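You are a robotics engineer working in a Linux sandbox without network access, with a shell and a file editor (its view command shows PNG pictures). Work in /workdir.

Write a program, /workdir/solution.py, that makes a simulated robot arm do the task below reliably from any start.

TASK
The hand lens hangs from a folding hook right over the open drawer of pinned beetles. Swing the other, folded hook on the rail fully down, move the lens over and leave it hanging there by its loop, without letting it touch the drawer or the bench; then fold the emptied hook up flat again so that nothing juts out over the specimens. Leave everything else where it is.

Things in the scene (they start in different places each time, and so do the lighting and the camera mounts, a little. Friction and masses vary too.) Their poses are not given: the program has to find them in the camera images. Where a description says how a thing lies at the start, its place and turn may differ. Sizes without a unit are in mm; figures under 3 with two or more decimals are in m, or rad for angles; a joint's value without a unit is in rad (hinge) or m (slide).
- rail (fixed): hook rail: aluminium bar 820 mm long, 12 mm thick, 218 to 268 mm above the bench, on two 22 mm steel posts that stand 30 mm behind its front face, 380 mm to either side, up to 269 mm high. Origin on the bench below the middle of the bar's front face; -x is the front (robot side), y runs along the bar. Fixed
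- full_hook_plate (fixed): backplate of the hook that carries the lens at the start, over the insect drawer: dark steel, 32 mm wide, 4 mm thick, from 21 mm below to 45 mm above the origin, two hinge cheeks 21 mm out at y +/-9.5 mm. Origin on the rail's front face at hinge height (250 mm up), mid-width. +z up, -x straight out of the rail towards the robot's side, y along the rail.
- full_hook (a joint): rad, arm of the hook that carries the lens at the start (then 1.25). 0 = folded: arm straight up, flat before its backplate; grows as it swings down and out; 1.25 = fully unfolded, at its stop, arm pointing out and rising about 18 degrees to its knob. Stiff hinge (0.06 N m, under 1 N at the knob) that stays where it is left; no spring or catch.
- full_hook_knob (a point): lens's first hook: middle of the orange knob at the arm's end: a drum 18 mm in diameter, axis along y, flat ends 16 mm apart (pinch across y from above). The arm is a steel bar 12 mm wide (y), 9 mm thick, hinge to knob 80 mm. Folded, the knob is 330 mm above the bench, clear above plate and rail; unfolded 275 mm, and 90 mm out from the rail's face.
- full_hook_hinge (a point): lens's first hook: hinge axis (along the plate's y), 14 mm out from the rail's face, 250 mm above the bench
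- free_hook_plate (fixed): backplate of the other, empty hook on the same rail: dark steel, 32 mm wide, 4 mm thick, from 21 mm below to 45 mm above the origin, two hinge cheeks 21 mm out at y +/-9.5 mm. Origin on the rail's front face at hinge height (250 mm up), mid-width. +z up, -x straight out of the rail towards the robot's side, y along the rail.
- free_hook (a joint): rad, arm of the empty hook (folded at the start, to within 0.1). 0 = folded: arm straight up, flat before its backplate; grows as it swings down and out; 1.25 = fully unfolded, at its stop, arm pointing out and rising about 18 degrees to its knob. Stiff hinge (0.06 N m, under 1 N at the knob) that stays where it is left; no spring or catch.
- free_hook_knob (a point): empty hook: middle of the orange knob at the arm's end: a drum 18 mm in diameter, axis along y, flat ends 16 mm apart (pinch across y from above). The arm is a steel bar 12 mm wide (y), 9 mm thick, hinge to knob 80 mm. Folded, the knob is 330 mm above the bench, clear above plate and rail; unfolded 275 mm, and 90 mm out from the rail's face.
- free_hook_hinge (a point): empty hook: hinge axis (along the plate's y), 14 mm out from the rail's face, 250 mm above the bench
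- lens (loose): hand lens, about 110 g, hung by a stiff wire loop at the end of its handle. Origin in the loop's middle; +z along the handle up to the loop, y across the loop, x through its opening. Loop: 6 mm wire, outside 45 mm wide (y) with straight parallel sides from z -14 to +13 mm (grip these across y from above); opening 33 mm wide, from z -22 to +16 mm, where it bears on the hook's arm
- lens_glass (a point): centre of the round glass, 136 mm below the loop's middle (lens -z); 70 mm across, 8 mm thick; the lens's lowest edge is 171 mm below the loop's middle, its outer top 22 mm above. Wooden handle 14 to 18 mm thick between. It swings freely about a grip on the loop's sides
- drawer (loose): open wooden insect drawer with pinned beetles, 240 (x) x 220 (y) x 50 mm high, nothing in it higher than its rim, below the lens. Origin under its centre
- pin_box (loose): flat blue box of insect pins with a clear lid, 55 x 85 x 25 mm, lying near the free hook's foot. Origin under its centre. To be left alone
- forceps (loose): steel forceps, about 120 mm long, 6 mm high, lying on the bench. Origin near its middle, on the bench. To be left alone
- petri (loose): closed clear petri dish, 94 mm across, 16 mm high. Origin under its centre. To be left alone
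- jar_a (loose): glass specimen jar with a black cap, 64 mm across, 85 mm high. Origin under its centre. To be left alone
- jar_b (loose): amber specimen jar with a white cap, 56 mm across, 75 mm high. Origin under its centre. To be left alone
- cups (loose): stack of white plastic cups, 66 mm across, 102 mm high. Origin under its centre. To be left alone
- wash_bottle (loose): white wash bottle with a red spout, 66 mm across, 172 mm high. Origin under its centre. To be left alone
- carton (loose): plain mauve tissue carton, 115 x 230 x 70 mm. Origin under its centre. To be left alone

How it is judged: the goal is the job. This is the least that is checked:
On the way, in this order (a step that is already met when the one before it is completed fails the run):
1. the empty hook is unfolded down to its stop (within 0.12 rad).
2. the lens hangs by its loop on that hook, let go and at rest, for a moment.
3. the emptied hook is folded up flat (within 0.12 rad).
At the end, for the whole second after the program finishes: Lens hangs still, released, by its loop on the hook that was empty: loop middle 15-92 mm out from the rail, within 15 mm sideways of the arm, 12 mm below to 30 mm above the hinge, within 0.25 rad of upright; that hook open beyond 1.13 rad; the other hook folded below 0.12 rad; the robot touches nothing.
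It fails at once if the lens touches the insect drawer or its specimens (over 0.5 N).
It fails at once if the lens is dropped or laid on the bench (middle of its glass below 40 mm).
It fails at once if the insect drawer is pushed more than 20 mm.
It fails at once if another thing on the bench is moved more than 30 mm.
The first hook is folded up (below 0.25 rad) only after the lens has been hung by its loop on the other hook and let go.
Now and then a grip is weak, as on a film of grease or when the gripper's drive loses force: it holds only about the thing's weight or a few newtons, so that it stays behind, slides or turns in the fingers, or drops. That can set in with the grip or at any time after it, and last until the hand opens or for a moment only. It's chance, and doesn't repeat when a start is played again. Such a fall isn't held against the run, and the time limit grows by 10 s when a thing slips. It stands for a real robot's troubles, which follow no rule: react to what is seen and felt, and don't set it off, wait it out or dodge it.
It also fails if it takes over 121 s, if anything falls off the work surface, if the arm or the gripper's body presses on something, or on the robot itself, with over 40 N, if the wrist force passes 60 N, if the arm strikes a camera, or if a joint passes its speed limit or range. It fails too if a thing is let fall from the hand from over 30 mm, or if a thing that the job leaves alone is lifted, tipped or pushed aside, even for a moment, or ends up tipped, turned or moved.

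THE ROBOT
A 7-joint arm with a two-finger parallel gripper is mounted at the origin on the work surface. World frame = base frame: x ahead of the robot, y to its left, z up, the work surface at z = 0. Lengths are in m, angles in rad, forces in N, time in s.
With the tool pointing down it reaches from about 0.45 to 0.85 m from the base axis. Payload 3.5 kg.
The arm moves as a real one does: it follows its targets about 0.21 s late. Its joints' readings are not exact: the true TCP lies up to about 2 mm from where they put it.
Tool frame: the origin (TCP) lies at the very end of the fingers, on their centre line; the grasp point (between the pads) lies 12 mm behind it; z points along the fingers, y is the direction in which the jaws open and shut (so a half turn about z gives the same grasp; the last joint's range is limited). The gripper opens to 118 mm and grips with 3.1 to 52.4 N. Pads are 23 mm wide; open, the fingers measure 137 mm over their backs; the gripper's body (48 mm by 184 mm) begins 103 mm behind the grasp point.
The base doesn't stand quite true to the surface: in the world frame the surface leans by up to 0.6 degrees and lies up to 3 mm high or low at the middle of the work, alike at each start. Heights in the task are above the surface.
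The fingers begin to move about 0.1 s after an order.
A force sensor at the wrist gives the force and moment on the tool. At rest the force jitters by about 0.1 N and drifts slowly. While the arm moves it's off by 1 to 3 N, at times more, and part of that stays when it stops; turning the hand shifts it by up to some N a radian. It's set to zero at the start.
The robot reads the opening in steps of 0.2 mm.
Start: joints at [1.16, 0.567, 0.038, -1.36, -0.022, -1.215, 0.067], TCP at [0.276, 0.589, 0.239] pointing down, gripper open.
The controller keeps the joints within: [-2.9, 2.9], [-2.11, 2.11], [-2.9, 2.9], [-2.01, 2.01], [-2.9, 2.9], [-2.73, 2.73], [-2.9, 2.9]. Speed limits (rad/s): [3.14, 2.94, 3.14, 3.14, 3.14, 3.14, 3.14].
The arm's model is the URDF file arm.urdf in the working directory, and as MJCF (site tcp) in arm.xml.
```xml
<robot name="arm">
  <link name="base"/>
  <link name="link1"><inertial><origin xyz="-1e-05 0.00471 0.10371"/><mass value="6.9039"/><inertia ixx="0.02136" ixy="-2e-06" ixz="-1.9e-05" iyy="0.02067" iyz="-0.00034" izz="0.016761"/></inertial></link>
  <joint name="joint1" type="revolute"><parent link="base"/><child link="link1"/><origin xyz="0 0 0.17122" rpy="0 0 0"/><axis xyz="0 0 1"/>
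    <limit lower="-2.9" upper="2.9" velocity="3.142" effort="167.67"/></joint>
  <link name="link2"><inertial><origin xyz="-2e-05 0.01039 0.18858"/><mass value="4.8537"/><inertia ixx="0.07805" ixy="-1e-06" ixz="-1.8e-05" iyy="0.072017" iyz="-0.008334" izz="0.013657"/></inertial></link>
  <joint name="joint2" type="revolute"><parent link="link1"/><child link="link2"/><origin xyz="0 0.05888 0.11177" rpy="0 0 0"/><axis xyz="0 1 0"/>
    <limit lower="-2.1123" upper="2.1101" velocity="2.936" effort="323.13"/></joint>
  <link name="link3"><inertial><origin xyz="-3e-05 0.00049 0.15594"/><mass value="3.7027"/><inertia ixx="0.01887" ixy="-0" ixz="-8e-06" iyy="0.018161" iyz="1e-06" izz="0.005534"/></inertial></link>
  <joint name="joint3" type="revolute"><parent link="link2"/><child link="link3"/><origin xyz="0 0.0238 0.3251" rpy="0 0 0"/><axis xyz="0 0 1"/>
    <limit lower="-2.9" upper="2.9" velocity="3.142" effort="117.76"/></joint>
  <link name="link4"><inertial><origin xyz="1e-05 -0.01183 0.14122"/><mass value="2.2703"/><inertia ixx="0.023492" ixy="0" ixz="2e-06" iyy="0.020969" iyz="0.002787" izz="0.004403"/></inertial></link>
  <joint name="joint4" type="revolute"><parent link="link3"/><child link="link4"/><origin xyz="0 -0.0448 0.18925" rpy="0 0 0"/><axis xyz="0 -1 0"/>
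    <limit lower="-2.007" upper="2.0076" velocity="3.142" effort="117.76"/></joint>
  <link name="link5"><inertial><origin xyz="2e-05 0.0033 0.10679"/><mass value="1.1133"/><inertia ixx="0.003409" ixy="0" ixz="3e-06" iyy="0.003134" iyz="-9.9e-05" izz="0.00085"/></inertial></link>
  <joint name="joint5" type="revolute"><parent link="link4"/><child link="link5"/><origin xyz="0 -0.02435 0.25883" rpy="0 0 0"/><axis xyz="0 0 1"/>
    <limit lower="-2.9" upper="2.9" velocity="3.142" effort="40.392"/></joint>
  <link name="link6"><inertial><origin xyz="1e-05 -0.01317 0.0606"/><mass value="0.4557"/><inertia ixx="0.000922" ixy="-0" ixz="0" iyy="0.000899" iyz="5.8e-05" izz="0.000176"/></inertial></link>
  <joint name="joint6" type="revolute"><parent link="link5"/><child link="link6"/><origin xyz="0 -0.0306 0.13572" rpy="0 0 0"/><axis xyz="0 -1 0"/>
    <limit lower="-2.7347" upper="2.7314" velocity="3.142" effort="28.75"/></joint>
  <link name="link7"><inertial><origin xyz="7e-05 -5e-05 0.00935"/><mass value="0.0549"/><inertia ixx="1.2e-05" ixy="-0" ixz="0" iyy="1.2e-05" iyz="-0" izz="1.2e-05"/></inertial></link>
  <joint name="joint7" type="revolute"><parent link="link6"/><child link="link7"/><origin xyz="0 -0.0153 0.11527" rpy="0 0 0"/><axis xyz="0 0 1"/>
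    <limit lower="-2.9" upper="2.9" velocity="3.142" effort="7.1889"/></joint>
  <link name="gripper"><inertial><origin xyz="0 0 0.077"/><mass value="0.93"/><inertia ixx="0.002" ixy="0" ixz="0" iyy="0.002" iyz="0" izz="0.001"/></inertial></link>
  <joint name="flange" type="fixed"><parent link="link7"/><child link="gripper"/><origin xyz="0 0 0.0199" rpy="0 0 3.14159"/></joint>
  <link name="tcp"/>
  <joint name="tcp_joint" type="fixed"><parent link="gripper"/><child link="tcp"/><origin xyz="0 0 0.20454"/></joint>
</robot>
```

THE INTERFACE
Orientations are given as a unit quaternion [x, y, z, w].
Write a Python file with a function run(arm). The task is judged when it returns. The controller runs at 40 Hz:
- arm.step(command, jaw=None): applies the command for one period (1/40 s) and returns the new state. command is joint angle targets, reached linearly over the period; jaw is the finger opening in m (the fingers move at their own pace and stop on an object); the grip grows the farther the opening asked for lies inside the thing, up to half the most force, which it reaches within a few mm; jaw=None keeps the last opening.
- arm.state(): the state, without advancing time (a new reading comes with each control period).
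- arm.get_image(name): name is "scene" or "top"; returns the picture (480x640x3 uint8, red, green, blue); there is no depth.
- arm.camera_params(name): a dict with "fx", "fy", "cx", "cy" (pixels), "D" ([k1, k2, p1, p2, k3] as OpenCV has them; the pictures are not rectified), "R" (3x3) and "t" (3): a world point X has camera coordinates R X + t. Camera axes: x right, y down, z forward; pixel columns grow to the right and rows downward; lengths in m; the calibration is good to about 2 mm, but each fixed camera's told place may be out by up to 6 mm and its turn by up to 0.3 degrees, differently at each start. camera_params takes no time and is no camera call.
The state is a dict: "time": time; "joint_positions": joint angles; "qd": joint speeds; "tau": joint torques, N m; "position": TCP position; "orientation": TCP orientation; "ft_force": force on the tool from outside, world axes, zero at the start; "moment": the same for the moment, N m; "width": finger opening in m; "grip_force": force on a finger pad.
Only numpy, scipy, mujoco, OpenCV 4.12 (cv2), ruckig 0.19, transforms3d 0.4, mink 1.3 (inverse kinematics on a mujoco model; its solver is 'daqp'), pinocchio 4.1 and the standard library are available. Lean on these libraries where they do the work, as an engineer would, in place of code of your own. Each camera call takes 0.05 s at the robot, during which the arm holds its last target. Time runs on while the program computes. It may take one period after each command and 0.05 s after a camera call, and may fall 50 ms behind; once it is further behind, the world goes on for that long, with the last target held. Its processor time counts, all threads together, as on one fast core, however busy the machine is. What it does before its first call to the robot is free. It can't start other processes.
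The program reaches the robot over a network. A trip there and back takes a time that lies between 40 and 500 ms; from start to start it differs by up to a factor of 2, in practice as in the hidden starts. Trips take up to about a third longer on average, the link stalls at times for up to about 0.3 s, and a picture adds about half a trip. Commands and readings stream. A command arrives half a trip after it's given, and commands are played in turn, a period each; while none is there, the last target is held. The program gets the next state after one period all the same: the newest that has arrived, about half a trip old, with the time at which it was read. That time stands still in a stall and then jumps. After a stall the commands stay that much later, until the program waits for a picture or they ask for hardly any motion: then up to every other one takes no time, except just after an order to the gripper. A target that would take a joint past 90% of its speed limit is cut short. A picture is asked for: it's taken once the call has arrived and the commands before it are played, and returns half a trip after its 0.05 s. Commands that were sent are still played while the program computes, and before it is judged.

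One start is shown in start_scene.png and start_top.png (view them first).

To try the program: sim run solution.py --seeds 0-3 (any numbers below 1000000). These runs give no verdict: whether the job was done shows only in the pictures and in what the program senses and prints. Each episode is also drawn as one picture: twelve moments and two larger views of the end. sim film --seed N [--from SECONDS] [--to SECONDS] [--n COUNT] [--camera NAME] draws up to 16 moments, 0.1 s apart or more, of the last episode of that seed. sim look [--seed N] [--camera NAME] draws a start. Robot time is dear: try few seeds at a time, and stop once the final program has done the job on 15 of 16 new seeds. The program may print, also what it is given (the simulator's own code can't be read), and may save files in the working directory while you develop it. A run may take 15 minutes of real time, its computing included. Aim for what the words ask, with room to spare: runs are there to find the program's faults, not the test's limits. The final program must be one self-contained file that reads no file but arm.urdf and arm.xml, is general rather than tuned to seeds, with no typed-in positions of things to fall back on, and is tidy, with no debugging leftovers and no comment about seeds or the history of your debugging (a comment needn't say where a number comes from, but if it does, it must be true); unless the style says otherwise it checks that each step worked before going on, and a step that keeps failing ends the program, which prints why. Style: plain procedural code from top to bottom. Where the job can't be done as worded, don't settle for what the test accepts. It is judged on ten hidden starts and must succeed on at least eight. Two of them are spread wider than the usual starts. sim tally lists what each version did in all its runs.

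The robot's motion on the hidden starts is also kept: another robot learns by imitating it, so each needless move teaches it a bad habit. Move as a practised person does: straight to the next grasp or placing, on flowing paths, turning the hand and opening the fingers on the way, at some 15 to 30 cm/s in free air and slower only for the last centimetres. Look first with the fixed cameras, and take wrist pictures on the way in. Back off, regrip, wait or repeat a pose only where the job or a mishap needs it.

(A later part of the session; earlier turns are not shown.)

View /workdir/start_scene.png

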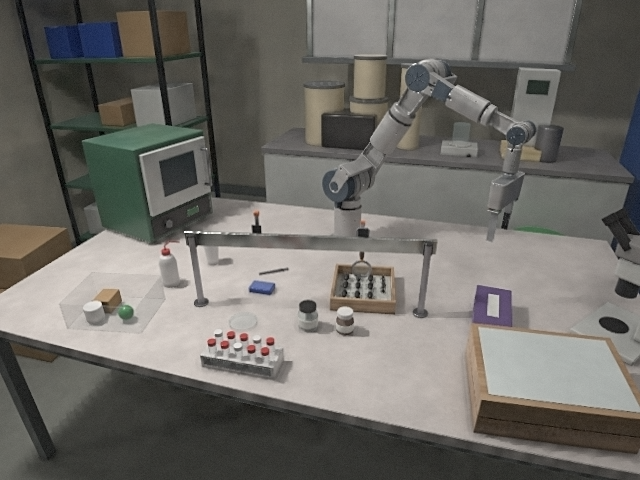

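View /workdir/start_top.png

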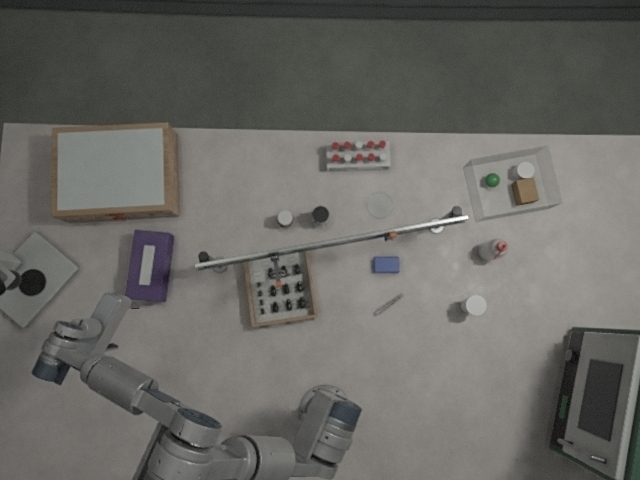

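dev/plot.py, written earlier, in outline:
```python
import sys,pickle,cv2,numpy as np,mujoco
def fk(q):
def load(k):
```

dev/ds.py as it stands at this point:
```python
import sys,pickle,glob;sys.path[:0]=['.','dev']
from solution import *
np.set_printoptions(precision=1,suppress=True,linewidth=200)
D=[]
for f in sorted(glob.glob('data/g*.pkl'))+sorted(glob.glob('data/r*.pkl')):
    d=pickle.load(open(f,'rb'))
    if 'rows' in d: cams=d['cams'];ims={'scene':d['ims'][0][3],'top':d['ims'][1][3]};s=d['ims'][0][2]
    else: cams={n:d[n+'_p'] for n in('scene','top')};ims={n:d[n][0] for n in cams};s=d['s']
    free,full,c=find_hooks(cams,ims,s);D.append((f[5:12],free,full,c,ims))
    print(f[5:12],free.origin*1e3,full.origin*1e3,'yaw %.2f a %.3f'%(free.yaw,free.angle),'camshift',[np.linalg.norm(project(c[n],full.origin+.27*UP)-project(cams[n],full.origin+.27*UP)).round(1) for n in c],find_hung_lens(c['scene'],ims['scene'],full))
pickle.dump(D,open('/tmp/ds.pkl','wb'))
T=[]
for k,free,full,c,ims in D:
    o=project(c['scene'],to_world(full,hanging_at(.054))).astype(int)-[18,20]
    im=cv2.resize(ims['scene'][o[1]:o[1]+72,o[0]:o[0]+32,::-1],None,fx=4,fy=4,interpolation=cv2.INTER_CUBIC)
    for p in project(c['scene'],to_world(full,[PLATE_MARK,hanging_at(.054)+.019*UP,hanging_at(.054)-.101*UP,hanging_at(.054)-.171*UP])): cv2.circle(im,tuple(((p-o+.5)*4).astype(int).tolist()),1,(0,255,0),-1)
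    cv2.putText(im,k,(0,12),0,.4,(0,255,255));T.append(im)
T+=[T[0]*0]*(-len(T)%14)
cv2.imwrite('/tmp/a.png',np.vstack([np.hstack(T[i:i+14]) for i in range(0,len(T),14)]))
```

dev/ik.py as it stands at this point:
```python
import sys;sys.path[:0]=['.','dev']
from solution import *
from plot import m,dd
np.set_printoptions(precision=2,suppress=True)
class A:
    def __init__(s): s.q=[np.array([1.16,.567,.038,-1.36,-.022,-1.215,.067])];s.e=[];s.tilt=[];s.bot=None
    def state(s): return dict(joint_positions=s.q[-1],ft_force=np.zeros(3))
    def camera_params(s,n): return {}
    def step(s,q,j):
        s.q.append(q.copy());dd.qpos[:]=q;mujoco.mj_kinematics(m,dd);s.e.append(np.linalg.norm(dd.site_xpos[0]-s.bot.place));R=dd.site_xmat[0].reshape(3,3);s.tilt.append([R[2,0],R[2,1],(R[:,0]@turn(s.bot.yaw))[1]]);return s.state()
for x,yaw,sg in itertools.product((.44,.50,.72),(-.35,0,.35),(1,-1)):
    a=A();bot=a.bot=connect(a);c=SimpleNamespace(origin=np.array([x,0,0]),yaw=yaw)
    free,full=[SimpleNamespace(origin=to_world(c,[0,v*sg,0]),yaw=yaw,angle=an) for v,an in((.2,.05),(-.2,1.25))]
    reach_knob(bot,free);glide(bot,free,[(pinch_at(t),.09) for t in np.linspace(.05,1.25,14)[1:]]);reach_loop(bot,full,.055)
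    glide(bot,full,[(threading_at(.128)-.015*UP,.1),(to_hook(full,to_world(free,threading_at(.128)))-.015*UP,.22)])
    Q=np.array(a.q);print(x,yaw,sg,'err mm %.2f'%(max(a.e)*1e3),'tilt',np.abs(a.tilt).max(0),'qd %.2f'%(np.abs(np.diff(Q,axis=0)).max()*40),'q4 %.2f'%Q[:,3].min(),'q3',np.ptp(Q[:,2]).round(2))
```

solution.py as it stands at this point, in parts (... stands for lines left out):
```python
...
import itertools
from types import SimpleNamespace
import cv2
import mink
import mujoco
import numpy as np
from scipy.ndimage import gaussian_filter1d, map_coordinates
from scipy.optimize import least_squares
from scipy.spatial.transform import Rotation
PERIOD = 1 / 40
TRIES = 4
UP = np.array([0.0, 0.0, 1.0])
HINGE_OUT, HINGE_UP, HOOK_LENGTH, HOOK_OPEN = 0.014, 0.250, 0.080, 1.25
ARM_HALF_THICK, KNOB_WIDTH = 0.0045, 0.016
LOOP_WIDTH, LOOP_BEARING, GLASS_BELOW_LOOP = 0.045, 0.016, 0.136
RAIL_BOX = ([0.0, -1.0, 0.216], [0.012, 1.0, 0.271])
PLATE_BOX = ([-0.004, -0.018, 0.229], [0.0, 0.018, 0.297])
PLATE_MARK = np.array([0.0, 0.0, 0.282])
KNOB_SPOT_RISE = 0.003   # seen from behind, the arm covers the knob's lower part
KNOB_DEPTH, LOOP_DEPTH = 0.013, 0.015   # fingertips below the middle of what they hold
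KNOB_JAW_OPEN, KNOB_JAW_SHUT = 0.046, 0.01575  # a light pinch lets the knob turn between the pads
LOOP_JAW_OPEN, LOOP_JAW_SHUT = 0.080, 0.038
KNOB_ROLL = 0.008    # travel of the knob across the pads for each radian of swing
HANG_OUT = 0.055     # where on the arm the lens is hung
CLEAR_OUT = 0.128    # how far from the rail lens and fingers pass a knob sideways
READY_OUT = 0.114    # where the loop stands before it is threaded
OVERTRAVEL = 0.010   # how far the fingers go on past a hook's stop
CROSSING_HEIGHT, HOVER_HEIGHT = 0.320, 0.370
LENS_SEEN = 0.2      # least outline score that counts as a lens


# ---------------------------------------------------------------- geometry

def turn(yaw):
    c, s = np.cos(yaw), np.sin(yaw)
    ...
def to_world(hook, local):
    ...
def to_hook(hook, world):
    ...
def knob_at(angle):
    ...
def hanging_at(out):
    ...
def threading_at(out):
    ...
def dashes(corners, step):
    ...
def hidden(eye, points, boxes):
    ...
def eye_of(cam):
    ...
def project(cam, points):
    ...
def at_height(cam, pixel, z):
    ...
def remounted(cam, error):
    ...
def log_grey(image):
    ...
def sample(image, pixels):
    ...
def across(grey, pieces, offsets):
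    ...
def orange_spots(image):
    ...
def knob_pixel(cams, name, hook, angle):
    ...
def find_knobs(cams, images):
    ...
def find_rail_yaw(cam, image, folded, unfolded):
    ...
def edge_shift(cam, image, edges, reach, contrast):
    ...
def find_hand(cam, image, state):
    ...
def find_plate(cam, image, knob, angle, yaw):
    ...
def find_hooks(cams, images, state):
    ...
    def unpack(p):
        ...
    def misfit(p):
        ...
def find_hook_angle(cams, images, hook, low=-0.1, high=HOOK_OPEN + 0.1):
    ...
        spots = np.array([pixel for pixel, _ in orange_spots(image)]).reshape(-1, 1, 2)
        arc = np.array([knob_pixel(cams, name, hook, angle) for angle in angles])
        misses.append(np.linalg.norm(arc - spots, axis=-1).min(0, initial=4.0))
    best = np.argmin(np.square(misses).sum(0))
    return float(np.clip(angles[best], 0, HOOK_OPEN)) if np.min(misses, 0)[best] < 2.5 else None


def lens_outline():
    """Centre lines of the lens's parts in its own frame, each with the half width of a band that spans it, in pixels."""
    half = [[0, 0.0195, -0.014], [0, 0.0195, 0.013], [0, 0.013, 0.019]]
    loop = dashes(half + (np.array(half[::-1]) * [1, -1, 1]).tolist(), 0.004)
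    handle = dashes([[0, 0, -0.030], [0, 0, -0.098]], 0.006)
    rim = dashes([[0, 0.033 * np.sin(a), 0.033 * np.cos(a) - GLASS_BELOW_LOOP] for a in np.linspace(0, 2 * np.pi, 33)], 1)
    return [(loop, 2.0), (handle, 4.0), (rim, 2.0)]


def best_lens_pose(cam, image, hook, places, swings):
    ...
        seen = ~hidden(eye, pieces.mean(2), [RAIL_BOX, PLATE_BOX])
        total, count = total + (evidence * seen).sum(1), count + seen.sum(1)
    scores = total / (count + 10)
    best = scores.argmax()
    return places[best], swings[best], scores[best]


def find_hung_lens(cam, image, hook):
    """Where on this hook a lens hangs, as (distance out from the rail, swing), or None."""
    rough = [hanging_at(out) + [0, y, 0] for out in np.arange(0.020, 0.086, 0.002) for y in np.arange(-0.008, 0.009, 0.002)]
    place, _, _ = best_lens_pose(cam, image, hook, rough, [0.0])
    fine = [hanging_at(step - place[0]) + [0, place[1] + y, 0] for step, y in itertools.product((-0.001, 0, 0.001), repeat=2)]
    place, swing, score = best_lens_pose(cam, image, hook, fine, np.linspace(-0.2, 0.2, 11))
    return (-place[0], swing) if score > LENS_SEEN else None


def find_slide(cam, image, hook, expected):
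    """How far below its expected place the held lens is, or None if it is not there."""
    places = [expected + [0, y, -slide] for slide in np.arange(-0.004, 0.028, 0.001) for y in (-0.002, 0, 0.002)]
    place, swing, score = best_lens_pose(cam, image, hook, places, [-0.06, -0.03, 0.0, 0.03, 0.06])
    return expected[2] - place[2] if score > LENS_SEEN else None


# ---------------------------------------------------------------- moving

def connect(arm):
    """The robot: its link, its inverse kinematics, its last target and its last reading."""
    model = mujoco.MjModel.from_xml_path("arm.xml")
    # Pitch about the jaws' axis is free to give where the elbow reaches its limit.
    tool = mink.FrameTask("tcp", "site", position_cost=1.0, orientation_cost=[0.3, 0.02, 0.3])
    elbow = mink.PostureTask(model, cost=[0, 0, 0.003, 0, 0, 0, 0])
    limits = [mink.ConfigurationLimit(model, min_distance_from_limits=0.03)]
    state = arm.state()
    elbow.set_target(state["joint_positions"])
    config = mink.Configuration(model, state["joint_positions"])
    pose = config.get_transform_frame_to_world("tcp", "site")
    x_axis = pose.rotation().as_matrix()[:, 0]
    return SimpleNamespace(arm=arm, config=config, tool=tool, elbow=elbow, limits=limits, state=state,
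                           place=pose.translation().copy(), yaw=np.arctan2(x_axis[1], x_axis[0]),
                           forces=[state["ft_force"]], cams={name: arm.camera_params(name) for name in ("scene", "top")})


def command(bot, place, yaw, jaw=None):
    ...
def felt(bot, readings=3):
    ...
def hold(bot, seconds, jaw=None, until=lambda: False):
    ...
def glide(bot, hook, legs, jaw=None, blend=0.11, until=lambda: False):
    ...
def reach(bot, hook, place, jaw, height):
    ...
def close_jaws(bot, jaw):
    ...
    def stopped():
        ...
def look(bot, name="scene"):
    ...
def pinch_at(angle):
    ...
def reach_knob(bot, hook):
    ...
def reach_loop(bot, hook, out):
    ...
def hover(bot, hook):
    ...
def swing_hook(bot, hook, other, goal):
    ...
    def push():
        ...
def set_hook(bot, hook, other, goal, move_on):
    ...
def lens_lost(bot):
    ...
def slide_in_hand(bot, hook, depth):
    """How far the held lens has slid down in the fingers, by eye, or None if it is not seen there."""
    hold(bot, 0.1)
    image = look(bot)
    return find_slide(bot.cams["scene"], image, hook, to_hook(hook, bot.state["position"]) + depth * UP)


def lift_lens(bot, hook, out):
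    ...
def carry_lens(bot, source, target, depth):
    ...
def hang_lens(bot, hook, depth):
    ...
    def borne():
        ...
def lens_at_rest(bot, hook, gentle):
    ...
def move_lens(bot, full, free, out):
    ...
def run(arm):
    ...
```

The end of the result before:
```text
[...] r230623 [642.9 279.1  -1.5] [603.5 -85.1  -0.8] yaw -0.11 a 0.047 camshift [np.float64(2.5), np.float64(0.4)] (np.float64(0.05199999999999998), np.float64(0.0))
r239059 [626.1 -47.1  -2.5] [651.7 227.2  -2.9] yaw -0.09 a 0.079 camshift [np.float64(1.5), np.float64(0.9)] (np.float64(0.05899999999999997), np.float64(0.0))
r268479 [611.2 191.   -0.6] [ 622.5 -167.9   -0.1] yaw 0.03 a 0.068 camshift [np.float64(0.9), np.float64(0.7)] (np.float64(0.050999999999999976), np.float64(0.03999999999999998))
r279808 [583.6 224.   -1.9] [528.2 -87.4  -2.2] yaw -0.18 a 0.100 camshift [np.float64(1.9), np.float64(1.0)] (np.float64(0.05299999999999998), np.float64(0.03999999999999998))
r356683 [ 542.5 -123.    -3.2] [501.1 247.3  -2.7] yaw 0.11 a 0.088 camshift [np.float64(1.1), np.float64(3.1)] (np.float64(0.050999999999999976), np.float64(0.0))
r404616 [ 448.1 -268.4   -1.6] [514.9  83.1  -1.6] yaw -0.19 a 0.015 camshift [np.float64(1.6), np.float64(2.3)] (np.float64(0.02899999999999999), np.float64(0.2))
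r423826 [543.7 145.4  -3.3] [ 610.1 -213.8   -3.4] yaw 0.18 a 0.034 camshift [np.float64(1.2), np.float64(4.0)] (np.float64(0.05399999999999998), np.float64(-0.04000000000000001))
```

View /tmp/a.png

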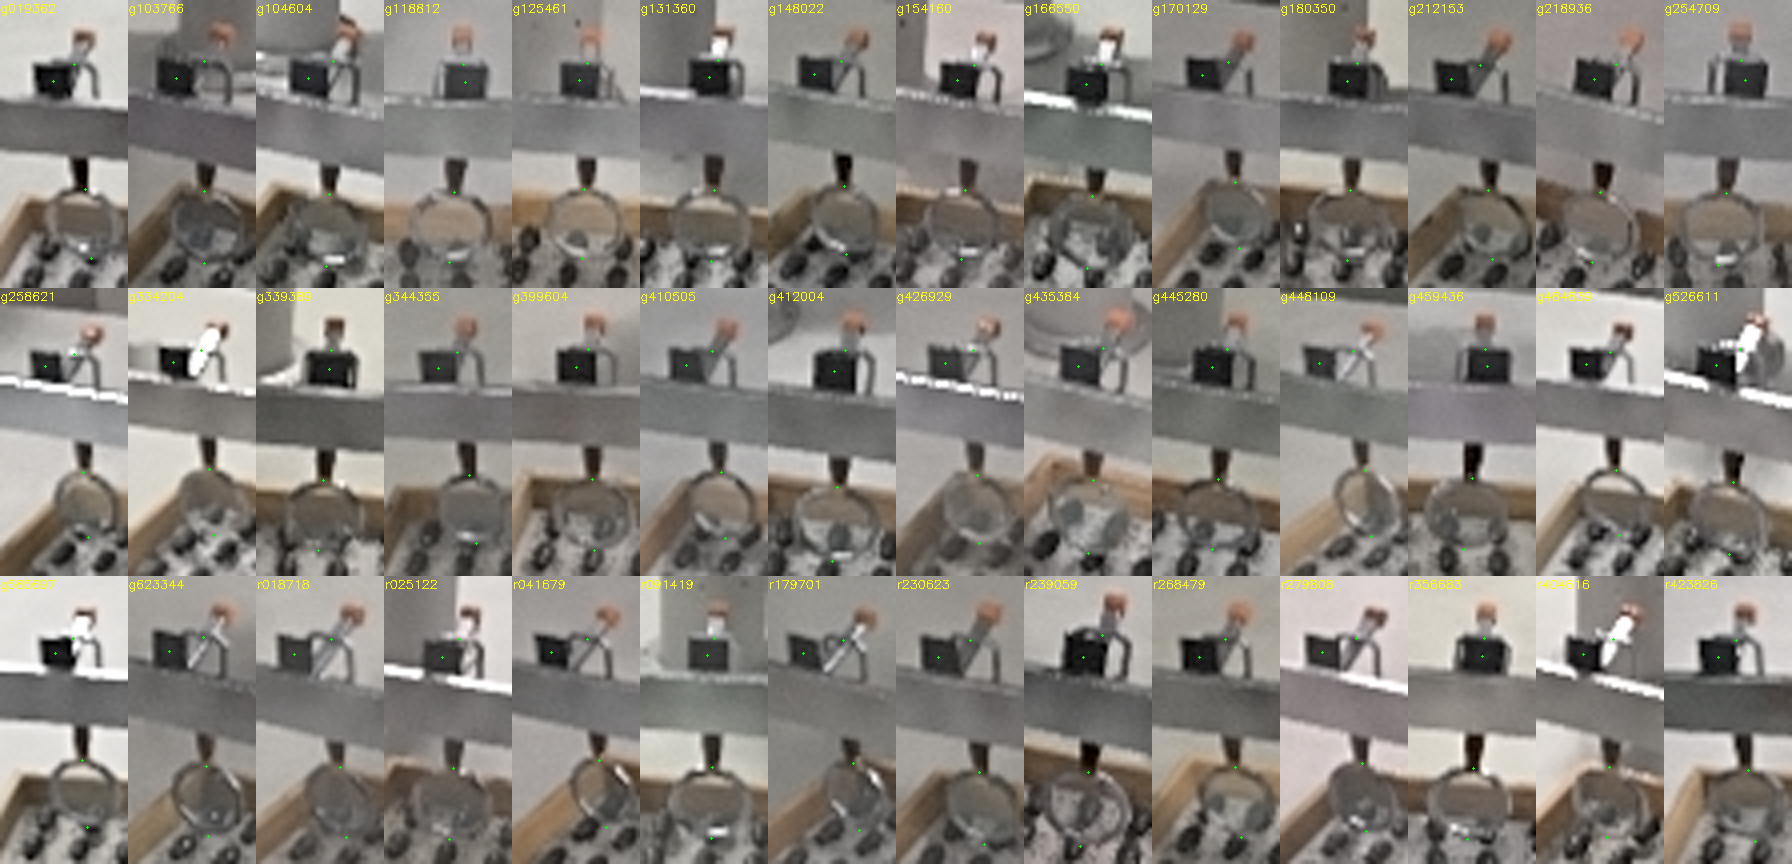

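```bash
cd /workdir; cat > dev/v8.py <<'E'
import sys,pickle;sys.path[:0]=['.','dev']
from solution import *
np.set_printoptions(precision=1,suppress=True,linewidth=220)
D=pickle.load(open('/tmp/ds.pkl','rb'))
us=np.arange(.02,.086,.001);ys=np.arange(-.008,.0081,.001)
P=np.array([hanging_at(u)+[0,y,0] for u in us for y in ys])
(loop,_),(handle,_),(rim,_)=lens_outline()
handle=dashes([[0,0,-.03],[0,0,-.098]],.003)
end=dashes([[0,-.004,-.1],[0,.004,-.1]],.003)
def feats(c,im,h,boxes):
    g=log_grey(im);eye=to_hook(h,eye_of(c));F={}
    def ac(part,off):
        pc=P[:,None,None]+part
        return across(g,project(c,to_world(h,pc)),off),~hidden(eye,pc.mean(2),boxes)
    def put(n,e,s,b): F[n]=((e-b)*s).sum(1).reshape(len(us),len(ys))
    for n,part in(('loop',loop),('rim',rim)):
        (l,l1,m,r1,r),s=ac(part,(-2,-1,0,1,2))
        dark=np.minimum(l,r)-m;gl=m-np.maximum(l,r)
        put(n,np.clip(np.maximum(dark,.5*gl)/.2,0,1),s,.15)
        put(n+'abs',np.clip(np.maximum(dark,gl)/.1,0,1),s,.25)
        put(n+'L',np.clip(np.abs(l-m)/.25,0,1),s,.4);put(n+'R',np.clip(np.abs(r-m)/.25,0,1),s,.4)
    (l,m,r),s=ac(handle,(-4,0,4));put('handle',np.clip((np.minimum(l,r)-m)/.4,0,1),s,.5)
    (l,r),s=ac(end,(-2,2));put('end',np.clip((l-r)/.5,-1,1),s,0)
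    return F
FF=[feats(c['scene'],ims['scene'],full,[RAIL_BOX,PLATE_BOX]) for k,free,full,c,ims in D]
FE=[feats(c['scene'],ims['scene'],free,[RAIL_BOX,PLATE_BOX]) for k,free,full,c,ims in D]
def ev(w):
    U=[];M=[];B=[];Y=[]
    for F in FF:
        S=sum(F[k]*v for k,v in w.items());s=S.max(1);U.append(us[s.argmax()]*1e3);Y.append(ys[S.max(0).argmax()]*1e3)
        M.append(s[abs(us-.054)<.0045].max()-s[abs(us-.054)>.0095].max());B.append(s.max())
    E=[sum(F[k]*v for k,v in w.items()).max() for F in FE]
    U=np.array(U);print(w,'u med %.1f'%np.median(U),np.sort(U)[[0,1,2,-3,-2,-1]],'y',np.std(Y).round(1),'margin',np.sort(M)[:4],np.median(M).round(1),'best',np.sort(B)[:3],'empty',np.sort(E)[-3:])
for k in FF[0]: ev({k:1})
ev({'end':-1})
for w in [dict(loop=1,rim=1,handle=1),dict(loop=1,rim=1,handle=2),dict(loop=1,rim=1,handle=2,end=1),dict(loop=1,rim=1,handle=2,end=-1),dict(loop=1,rimabs=1,handle=2),dict(loopabs=1,rimabs=1,handle=2),dict(loopabs=1,rimabs=1,handle=3),dict(loopabs=1,rimabs=1,rimL=.5,handle=2),dict(loopabs=1,rimabs=1,rimR=.5,handle=2)]: ev(w)
E
python dev/v8.py
```

```text
{'loop': 1} u med 53.0 [22. 23. 26. 79. 82. 82.] y 3.3 margin [-1.5 -1.5 -1.3 -1.2] 2.9 best [0.4 0.5 0.6] empty [3.9 3.9 4.1]
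{'loopabs': 1} u med 54.0 [22. 26. 50. 66. 67. 67.] y 3.1 margin [-2.3 -2.3 -2.1 -1.9] 2.5 best [1.  1.2 1.3] empty [3.4 3.6 4.3]
{'loopL': 1} u med 56.0 [51. 51. 52. 59. 74. 76.] y 3.8 margin [-4.3 -1.3  0.   0.5] 3.5 best [0.1 2.5 3.8] empty [4.7 5.  5.3]
{'loopR': 1} u med 61.0 [54. 55. 57. 65. 68. 82.] y 5.9 margin [-4.1 -3.7 -2.7 -2.5] 0.3 best [4.  6.6 6.8] empty [13.3 13.4 13.6]
{'rim': 1} u med 50.5 [20. 22. 24. 58. 59. 60.] y 4.3 margin [-4.7 -4.3 -2.8 -2.8] 0.6 best [2.1 2.2 2.6] empty [1.9 1.9 2.4]
{'rimabs': 1} u med 48.0 [26. 35. 38. 58. 58. 62.] y 4.6 margin [-6.6 -5.  -4.3 -3.8] 0.6 best [4.5 4.7 5.2] empty [-0.3 -0.3  0.1]
{'rimL': 1} u med 54.0 [20. 20. 20. 63. 64. 67.] y 5.3 margin [-3.5 -2.7 -2.5 -2.4] 1.1 best [3.8 5.1 5.5] empty [1.9 3.8 4.4]
{'rimR': 1} u med 55.5 [33. 45. 47. 58. 59. 60.] y 3.6 margin [-1.3 -0.2  0.3  0.6] 3.8 best [6.7 7.9 8.2] empty [0.  0.5 1.3]
{'handle': 1} u med 47.5 [42. 43. 45. 53. 54. 55.] y 3.2 margin [-1.5 -1.2 -0.7 -0.7] 0.3 best [3.4 3.5 3.6] empty [0. 0. 0.]
{'end': 1} u med 51.0 [42. 43. 43. 62. 62. 63.] y 2.9 margin [-0.4 -0.1 -0.  -0. ] 0.0 best [2.4 2.4 2.7] empty [3. 3. 3.]
{'end': -1} u med 75.0 [22. 25. 27. 81. 82. 83.] y 5.3 margin [-3.1 -3.  -2.8 -2.6] -0.8 best [2.2 2.5 2.7] empty [0.8 1.4 1.5]
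{'loop': 1, 'rim': 1, 'handle': 1} u med 52.0 [25. 43. 43. 57. 58. 59.] y 2.3 margin [-3.  -3.  -1.6 -1.3] 5.2 best [3.9 6.2 7.1] empty [0.3 0.9 1.1]
{'loop': 1, 'rim': 1, 'handle': 2} u med 52.0 [43. 43. 44. 55. 57. 59.] y 2.5 margin [-4.3 -3.8 -1.7 -1.6] 6.0 best [ 8.1 11.5 11.9] empty [-1.2 -0.4 -0.1]
{'loop': 1, 'rim': 1, 'handle': 2, 'end': 1} u med 52.5 [43. 44. 45. 58. 58. 59.] y 1.9 margin [-3.4 -3.  -1.6 -1. ] 7.0 best [ 9.6 12.1 14.3] empty [-0.1  0.   1. ]
{'loop': 1, 'rim': 1, 'handle': 2, 'end': -1} u med 52.0 [25. 43. 43. 55. 57. 59.] y 2.8 margin [-5.  -4.3 -2.5 -2. ] 4.6 best [8.1 8.9 9.9] empty [-1.2  0.   0. ]
{'loop': 1, 'rimabs': 1, 'handle': 2} u med 52.0 [43. 43. 45. 56. 57. 59.] y 2.6 margin [-5.4 -5.2 -3.7 -2.6] 4.3 best [11.4 11.5 14.7] empty [-3.5 -3.5 -2.8]
{'loopabs': 1, 'rimabs': 1, 'handle': 2} u med 52.0 [41. 42. 43. 58. 59. 60.] y 3.2 margin [-5.2 -4.6 -2.8 -2. ] 4.3 best [12.6 13.  14.2] empty [-3.8 -3.7 -2.7]
{'loopabs': 1, 'rimabs': 1, 'handle': 3} u med 52.0 [43. 43. 45. 57. 59. 59.] y 3.2 margin [-6.1 -6.  -2.7 -2.3] 5.0 best [15.6 15.8 18.9] empty [-4.9 -4.8 -3.7]
{'loopabs': 1, 'rimabs': 1, 'rimL': 0.5, 'handle': 2} u med 51.0 [41. 43. 43. 58. 59. 60.] y 3.0 margin [-6.4 -4.8 -1.8 -1.4] 5.1 best [12.7 15.3 17.1] empty [-6.9 -6.3 -5.4]
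{'loopabs': 1, 'rimabs': 1, 'rimR': 0.5, 'handle': 2} u med 52.0 [42. 42. 44. 57. 58. 59.] y 2.8 margin [-3.2 -2.9 -2.6 -1.5] 6.5 best [15.6 16.8 17.2] empty [-5.6 -5.5 -5.2]
```

```bash
cd /workdir; python - <<'E'
s=open('dev/v8.py').read()
s=s[:s.index('for k in FF[0]')]
s=s.replace("    return F\n","""    for r in (.035,.036):
        ring=dashes([[0, r * np.sin(a), r * np.cos(a) - GLASS_BELOW_LOOP] for a in np.linspace(0, 2 * np.pi, 41)], 1)
        (l,rr),s=ac(ring,(-.8,.8));put(f'ro{r}',np.clip(np.abs(l-rr)/.25,0,1),s,.4);put(f'rs{r}',np.sqrt(np.clip(np.abs(l-rr)/.3,0,1)),s,.55)
    half=[[0,.0225,-.014],[0,.0225,.014],[0,.0145,.022]]
    (l,rr),s=ac(dashes(half+(np.array(half[::-1])*[1,-1,1]).tolist(),.004),(-.8,.8));put('lo',np.clip(np.abs(l-rr)/.25,0,1),s,.4)
    return F
""")
s+='''
for w in [{'ro0.035':1},{'ro0.036':1},{'rs0.035':1},{'lo':1},{'ro0.035':1,'lo':1,'handle':2},{'ro0.036':1,'lo':1,'handle':2},{'ro0.035':1,'loop':1,'handle':2},{'ro0.035':1,'loop':1,'lo':1,'handle':2},
 dict(loop=1,rimR=1,handle=2),dict(loopL=1,rimR=1,handle=2),dict(loopL=1,rimR=1,handle=1),dict(loop=1,loopL=1,rimR=1,handle=2),dict(loop=1,loopL=1,rimR=1,handle=1),dict(loop=1,loopL=1,rimR=1,handle=1.5,end=1),dict(loop=.5,loopL=1,rimR=1,rim=.3,handle=1.5)]: ev(w)
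'''
open('dev/v9.py','w').write(s)
E
python dev/v9.py
```

```text
{'ro0.035': 1} u med 55.0 [24. 25. 50. 58. 59. 60.] y 3.4 margin [-1.2 -1.1  0.5  0.7] 4.5 best [5.5 7.4 7.5] empty [-1.1 -0.6  1. ]
{'ro0.036': 1} u med 55.0 [24. 29. 50. 57. 58. 58.] y 2.8 margin [-1.2 -0.5  0.5  1.3] 5.1 best [6.3 7.1 8.6] empty [-1.3 -0.8  0.6]
{'rs0.035': 1} u med 55.0 [29. 50. 51. 58. 59. 62.] y 3.2 margin [-0.9 -0.2  0.2  0.2] 3.3 best [3.8 4.9 5.3] empty [-2.5 -2.4 -2.4]
{'lo': 1} u med 54.0 [50. 50. 51. 58. 75. 75.] y 4.2 margin [-4.3 -0.4  2.3  2.8] 4.6 best [2.3 5.2 6.2] empty [5.5 5.5 7.2]
{'ro0.035': 1, 'lo': 1, 'handle': 2} u med 54.0 [49. 50. 51. 57. 57. 58.] y 3.0 margin [3.  3.5 6.4 7.2] 11.8 best [17.2 19.1 20.4] empty [-6.5 -6.2 -5.6]
{'ro0.036': 1, 'lo': 1, 'handle': 2} u med 54.0 [50. 51. 51. 57. 58. 58.] y 2.2 margin [3.5 4.6 5.2 7. ] 11.9 best [16.  20.6 21.8] empty [-6.5 -6.2 -5.7]
{'ro0.035': 1, 'loop': 1, 'handle': 2} u med 54.0 [47. 49. 49. 57. 57. 58.] y 2.1 margin [0.7 2.4 3.6 3.9] 9.1 best [15.4 15.6 17.2] empty [-6.9 -6.8 -2.8]
{'ro0.035': 1, 'loop': 1, 'lo': 1, 'handle': 2} u med 54.0 [49. 50. 51. 57. 58. 58.] y 2.0 margin [3.1 6.4 7.1 8.1] 14.4 best [19.3 21.7 23.4] empty [-7.5 -6.3 -4.4]
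{'loop': 1, 'rimR': 1, 'handle': 2} u med 54.0 [49. 50. 50. 56. 57. 57.] y 2.1 margin [1.3 1.7 1.8 2.9] 8.3 best [15.  15.8 18.4] empty [-3.1 -2.3 -0.3]
{'loopL': 1, 'rimR': 1, 'handle': 2} u med 54.0 [50. 52. 52. 58. 58. 58.] y 2.4 margin [2.4 2.5 2.6 3.1] 8.2 best [17.6 19.8 20.1] empty [-3.8 -3.6 -2.5]
{'loopL': 1, 'rimR': 1, 'handle': 1} u med 55.0 [51. 52. 52. 58. 58. 58.] y 2.3 margin [2.  3.1 3.3 3.6] 8.0 best [14.2 15.8 15.9] empty [-2.8 -2.5 -0.4]
{'loop': 1, 'loopL': 1, 'rimR': 1, 'handle': 2} u med 54.0 [50. 50. 52. 57. 58. 58.] y 2.2 margin [3.  3.1 3.6 4. ] 11.0 best [17.9 18.6 19.3] empty [-2.8 -1.9 -0.7]
{'loop': 1, 'loopL': 1, 'rimR': 1, 'handle': 1} u med 55.0 [51. 52. 52. 58. 58. 58.] y 2.1 margin [3.8 4.  4.2 4.5] 10.7 best [13.9 14.6 15.2] empty [-1.7 -0.9  0.3]
{'loop': 1, 'loopL': 1, 'rimR': 1, 'handle': 1.5, 'end': 1} u med 54.5 [51. 52. 52. 57. 58. 58.] y 2.1 margin [3.9 4.9 5.7 5.9] 11.9 best [18.7 18.9 19.4] empty [-2.3 -0.2  0.6]
{'loop': 0.5, 'loopL': 1, 'rimR': 1, 'rim': 0.3, 'handle': 1.5} u med 54.0 [50. 50. 52. 58. 58. 58.] y 2.2 margin [1.8 3.2 4.2 4.5] 10.1 best [17.3 18.1 18.4] empty [-4.1 -3.6 -3.2]
```

```bash
cd /workdir; python - <<'E'
s=open('solution.py').read()
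def rep(a,b):
    global s
    assert s.count(a)==1,a
    s=s.replace(a,b)
a=s.index('def lens_outline');b=s.index('def find_hung_lens')
s=s[:a]+'''def edge_merit(left, _, right):
    return np.clip(np.abs(left - right) / 0.25, 0, 1) - 0.4


def wire_merit(left, middle, right):
    dark, glint = np.minimum(left, right) - middle, middle - np.maximum(left, right)
    return np.clip(np.maximum(dark, 0.5 * glint) / 0.2, 0, 1) - 0.15


def handle_merit(left, middle, right):
    return 2 * np.clip((np.minimum(left, right) - middle) / 0.4, 0, 1) - 1


def lens_outline():
    """The lens's lines in its own frame: (pieces, pixels to look to either side, how to rate what is seen there)."""
    def arch(side, shoulder, top):
        half = [[0, side, -0.014], [0, side, shoulder], [0, side - top + shoulder, top]]
        return dashes(half + [[0, -y, z] for _, y, z in half[::-1]], 0.004)

    around = np.linspace(0, 2 * np.pi, 41)
    rim = dashes([[0, 0.0355 * np.sin(a), 0.0355 * np.cos(a) - GLASS_BELOW_LOOP] for a in around], 0.01)
    handle = dashes([[0, 0, -0.030], [0, 0, -0.098]], 0.003)
    return [(arch(0.0225, 0.014, 0.022), 0.8, edge_merit), (arch(0.0195, 0.013, 0.019), 2.0, wire_merit),
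            (handle, 4.0, handle_merit), (rim, 0.8, edge_merit)]


def best_lens_pose(cam, image, hook, places, swings):
    """Of these places for the loop's middle and swings about the rail's direction, those at which
    the picture best shows the lens: (place, swing, score). The score is negative where there is no lens."""
    places, swings = np.repeat(places, len(swings), 0), np.tile(swings, len(places))
    attitudes = Rotation.from_rotvec(np.outer(swings, [0, 1, 0])).as_matrix()
    grey, eye, scores = log_grey(image), to_hook(hook, eye_of(cam)), 0
    for part, band, merit in lens_outline():
        pieces = places[:, None, None] + np.tensordot(attitudes, part, (2, 2)).transpose(0, 2, 3, 1)
        seen = ~hidden(eye, pieces.mean(2), [RAIL_BOX, PLATE_BOX])
        scores += (merit(*across(grey, project(cam, to_world(hook, pieces)), (-band, 0, band))) * seen).sum(1)
    best = scores.argmax()
    return places[best], swings[best], scores[best]


'''+s[b:]
rep('LENS_SEEN = 0.2  ','LENS_SEEN = 7.0  ')
a=s.index('def find_slide');b=s.index('# ---------------------------------------------------------------- moving')
s=s[:a]+'''def find_slide(cam, image, hook, state, depth):
    """How far the held lens has slid down in the fingers, or None if it is not there. It hangs upright or leans with them."""
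    fingers = Rotation.from_quat(state["orientation"]).as_matrix()[:, 2] @ turn(hook.yaw)
    lean = -np.arcsin(fingers[0])
    expected = to_hook(hook, state["position"]) - depth * fingers
    places = [expected + [0, y, -slide] for slide in np.arange(-0.004, 0.028, 0.001) for y in (-0.002, 0, 0.002)]
    place, _, score = best_lens_pose(cam, image, hook, places, np.linspace(-0.05, lean + 0.05, 5))
    return expected[2] - place[2] if score > LENS_SEEN else None


'''+s[b:]
rep('''hook, to_hook(hook, bot.state["position"]) + depth * UP)''','''hook, bot.state, depth)''')
rep('cost=[0, 0, 0.003, 0, 0, 0, 0]','cost=[0, 0, 0.05, 0, 0, 0, 0]')
open('solution.py','w').write(s)
E
sed -i 's/itertools.product((.44,.50,.72),(-.35,0,.35),(1,-1))/itertools.product((.40,.44,.50),(-.35,0,.35),(1,))/' dev/ik.py; python dev/ik.py
cat > dev/v10.py <<'E'
import sys,pickle,glob,time;sys.path[:0]=['.','dev']
from solution import *
import solution as S
from plot import load
last=[];f0=S.best_lens_pose
def g(*a): r=f0(*a);last.append(r);return r
S.best_lens_pose=g
D=pickle.load(open('/tmp/ds.pkl','rb'))
R=[(*find_hung_lens(c['scene'],ims['scene'],full),last[-1][2]) for k,free,full,c,ims in D];R=np.array(R);print(np.sort(R[:,0]*1e3).round(),np.sort(R[:,1]).round(2),np.sort(R[:,2]).round())
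print([find_hung_lens(c['scene'],ims['scene'],free) for k,free,full,c,ims in D].count(None),len(D))
for k,free,full,c,ims in D:
    if k[0]!='r': continue
    d=load(k[1:]);u=find_hung_lens(c['scene'],ims['scene'],full)[0];o=[]
    for n,i,st,im in d['ims'][2:]:
        if n!='scene': continue
        if 0.043<st['width']<.047 and st['position'][2]<.27:
            h=min((free,full),key=lambda h:abs(to_hook(h,st['position'])[1]));t=time.process_time()
            if h is full and to_hook(h,st['position'])[0]<-.08: 
                o.append(('hung',find_hung_lens(c['scene'],im,free),last[-1][2]));continue
            o.append(('full' if h is full else 'free',find_slide(c['scene'],im,h,st,.015),last[-1][1],last[-1][2]))
    print(k,[(x[0],*[np.round(y,3).tolist() if y is not None else None for y in x[1:]]) for x in o])
E
python dev/v10.py
```

```text
0.4 -0.35 1 err mm 1.55 tilt [0.55 0.   0.  ] qd 0.98 q4 -1.98 q3 0.04
0.4 0 1 err mm 1.08 tilt [0.45 0.   0.  ] qd 0.87 q4 -1.98 q3 0.03
0.4 0.35 1 err mm 1.55 tilt [0.55 0.   0.  ] qd 1.12 q4 -1.98 q3 0.04
0.44 -0.35 1 err mm 0.87 tilt [0.39 0.   0.  ] qd 0.91 q4 -1.98 q3 0.02
0.44 0 1 err mm 0.57 tilt [0.29 0.   0.  ] qd 0.77 q4 -1.98 q3 0.01
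0.44 0.35 1 err mm 0.88 tilt [0.39 0.   0.  ] qd 1.05 q4 -1.98 q3 0.02
0.5 -0.35 1 err mm 0.32 tilt [0.18 0.   0.  ] qd 0.73 q4 -1.98 q3 0.01
0.5 0 1 err mm 0.14 tilt [0.09 0.   0.  ] qd 0.66 q4 -1.98 q3 0.0
0.5 0.35 1 err mm 0.33 tilt [0.19 0.   0.  ] qd 0.74 q4 -1.98 q3 0.01
[49. 50. 50. 51. 51. 51. 52. 52. 53. 53. 53. 53. 53. 53. 53. 53. 53. 53.
 53. 54. 54. 54. 54. 54. 54. 54. 54. 54. 54. 54. 54. 54. 54. 54. 55. 55.
 56. 56. 57. 57. 57. 58.] [-0.12 -0.04 -0.04 -0.04  0.    0.    0.    0.    0.    0.    0.    0.
  0.    0.    0.    0.    0.    0.    0.    0.    0.    0.    0.    0.
  0.    0.    0.    0.    0.    0.    0.    0.    0.    0.04  0.04  0.04
  0.04  0.04  0.04  0.04  0.08  0.08] [21. 22. 23. 25. 25. 26. 26. 28. 28. 29. 30. 30. 30. 30. 30. 31. 32. 32.
 33. 33. 34. 35. 35. 35. 35. 35. 36. 36. 36. 36. 36. 36. 37. 37. 38. 38.
 38. 39. 39. 41. 42. 43.]
42 42
r018718 [('full', 0.0, 0.001, 32.209999084472656), ('full', 0.002, 0.001, 35.08700180053711), ('free', 0.019, -0.025, 31.72100067138672), ('hung', [0.052, 0.0], 44.3390007019043)]
r025122 [('full', 0.002, 0.0, 36.1609992980957), ('free', -0.003, -0.025, 49.32500076293945), ('hung', [0.054, 0.0], 47.50899887084961)]
r041679 [('full', 0.0, 0.001, 38.198001861572266), ('free', -0.003, -0.025, 50.35300064086914), ('hung', [0.056, 0.0], 37.395999908447266)]
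r091419 [('full', 0.011, 0.0, 26.365999221801758), ('full', -0.003, -0.05, 28.719999313354492), ('free', -0.003, 0.049, 40.104000091552734), ('hung', [0.057, 0.0], 48.12799835205078)]
r179701 [('full', 0.001, -0.025, 24.506000518798828), ('free', 0.007, -0.025, 41.11199951171875)]
r230623 [('full', -0.001, 0.0, 30.253000259399414), ('free', 0.0, 0.025, 20.273000717163086), ('hung', [0.061, 0.0], 32.78499984741211)]
r239059 [('full', 0.005, 0.0, 41.0880012512207), ('free', 0.003, -0.025, 50.558998107910156)]
r268479 [('full', 0.003, -0.025, 33.95500183105469), ('free', 0.005, 0.0, 33.45399856567383)]
r279808 [('full', 0.001, -0.025, 33.95000076293945), ('free', 0.0, -0.0, 48.012001037597656), ('hung', [0.051, 0.0], 45.22800064086914)]
r356683 [('full', 0.009, -0.025, 37.72700119018555), ('full', 0.006, 0.051, 40.50600051879883), ('free', -0.002, 0.025, 46.861000061035156), ('hung', [0.054, 0.0], 46.71099853515625)]
r404616 [('full', 0.001, 0.051, 33.6619987487793)]
r423826 [('full', -0.001, 0.001, 39.9109992980957), ('free', -0.003, -0.0, 29.492000579833984)]
```

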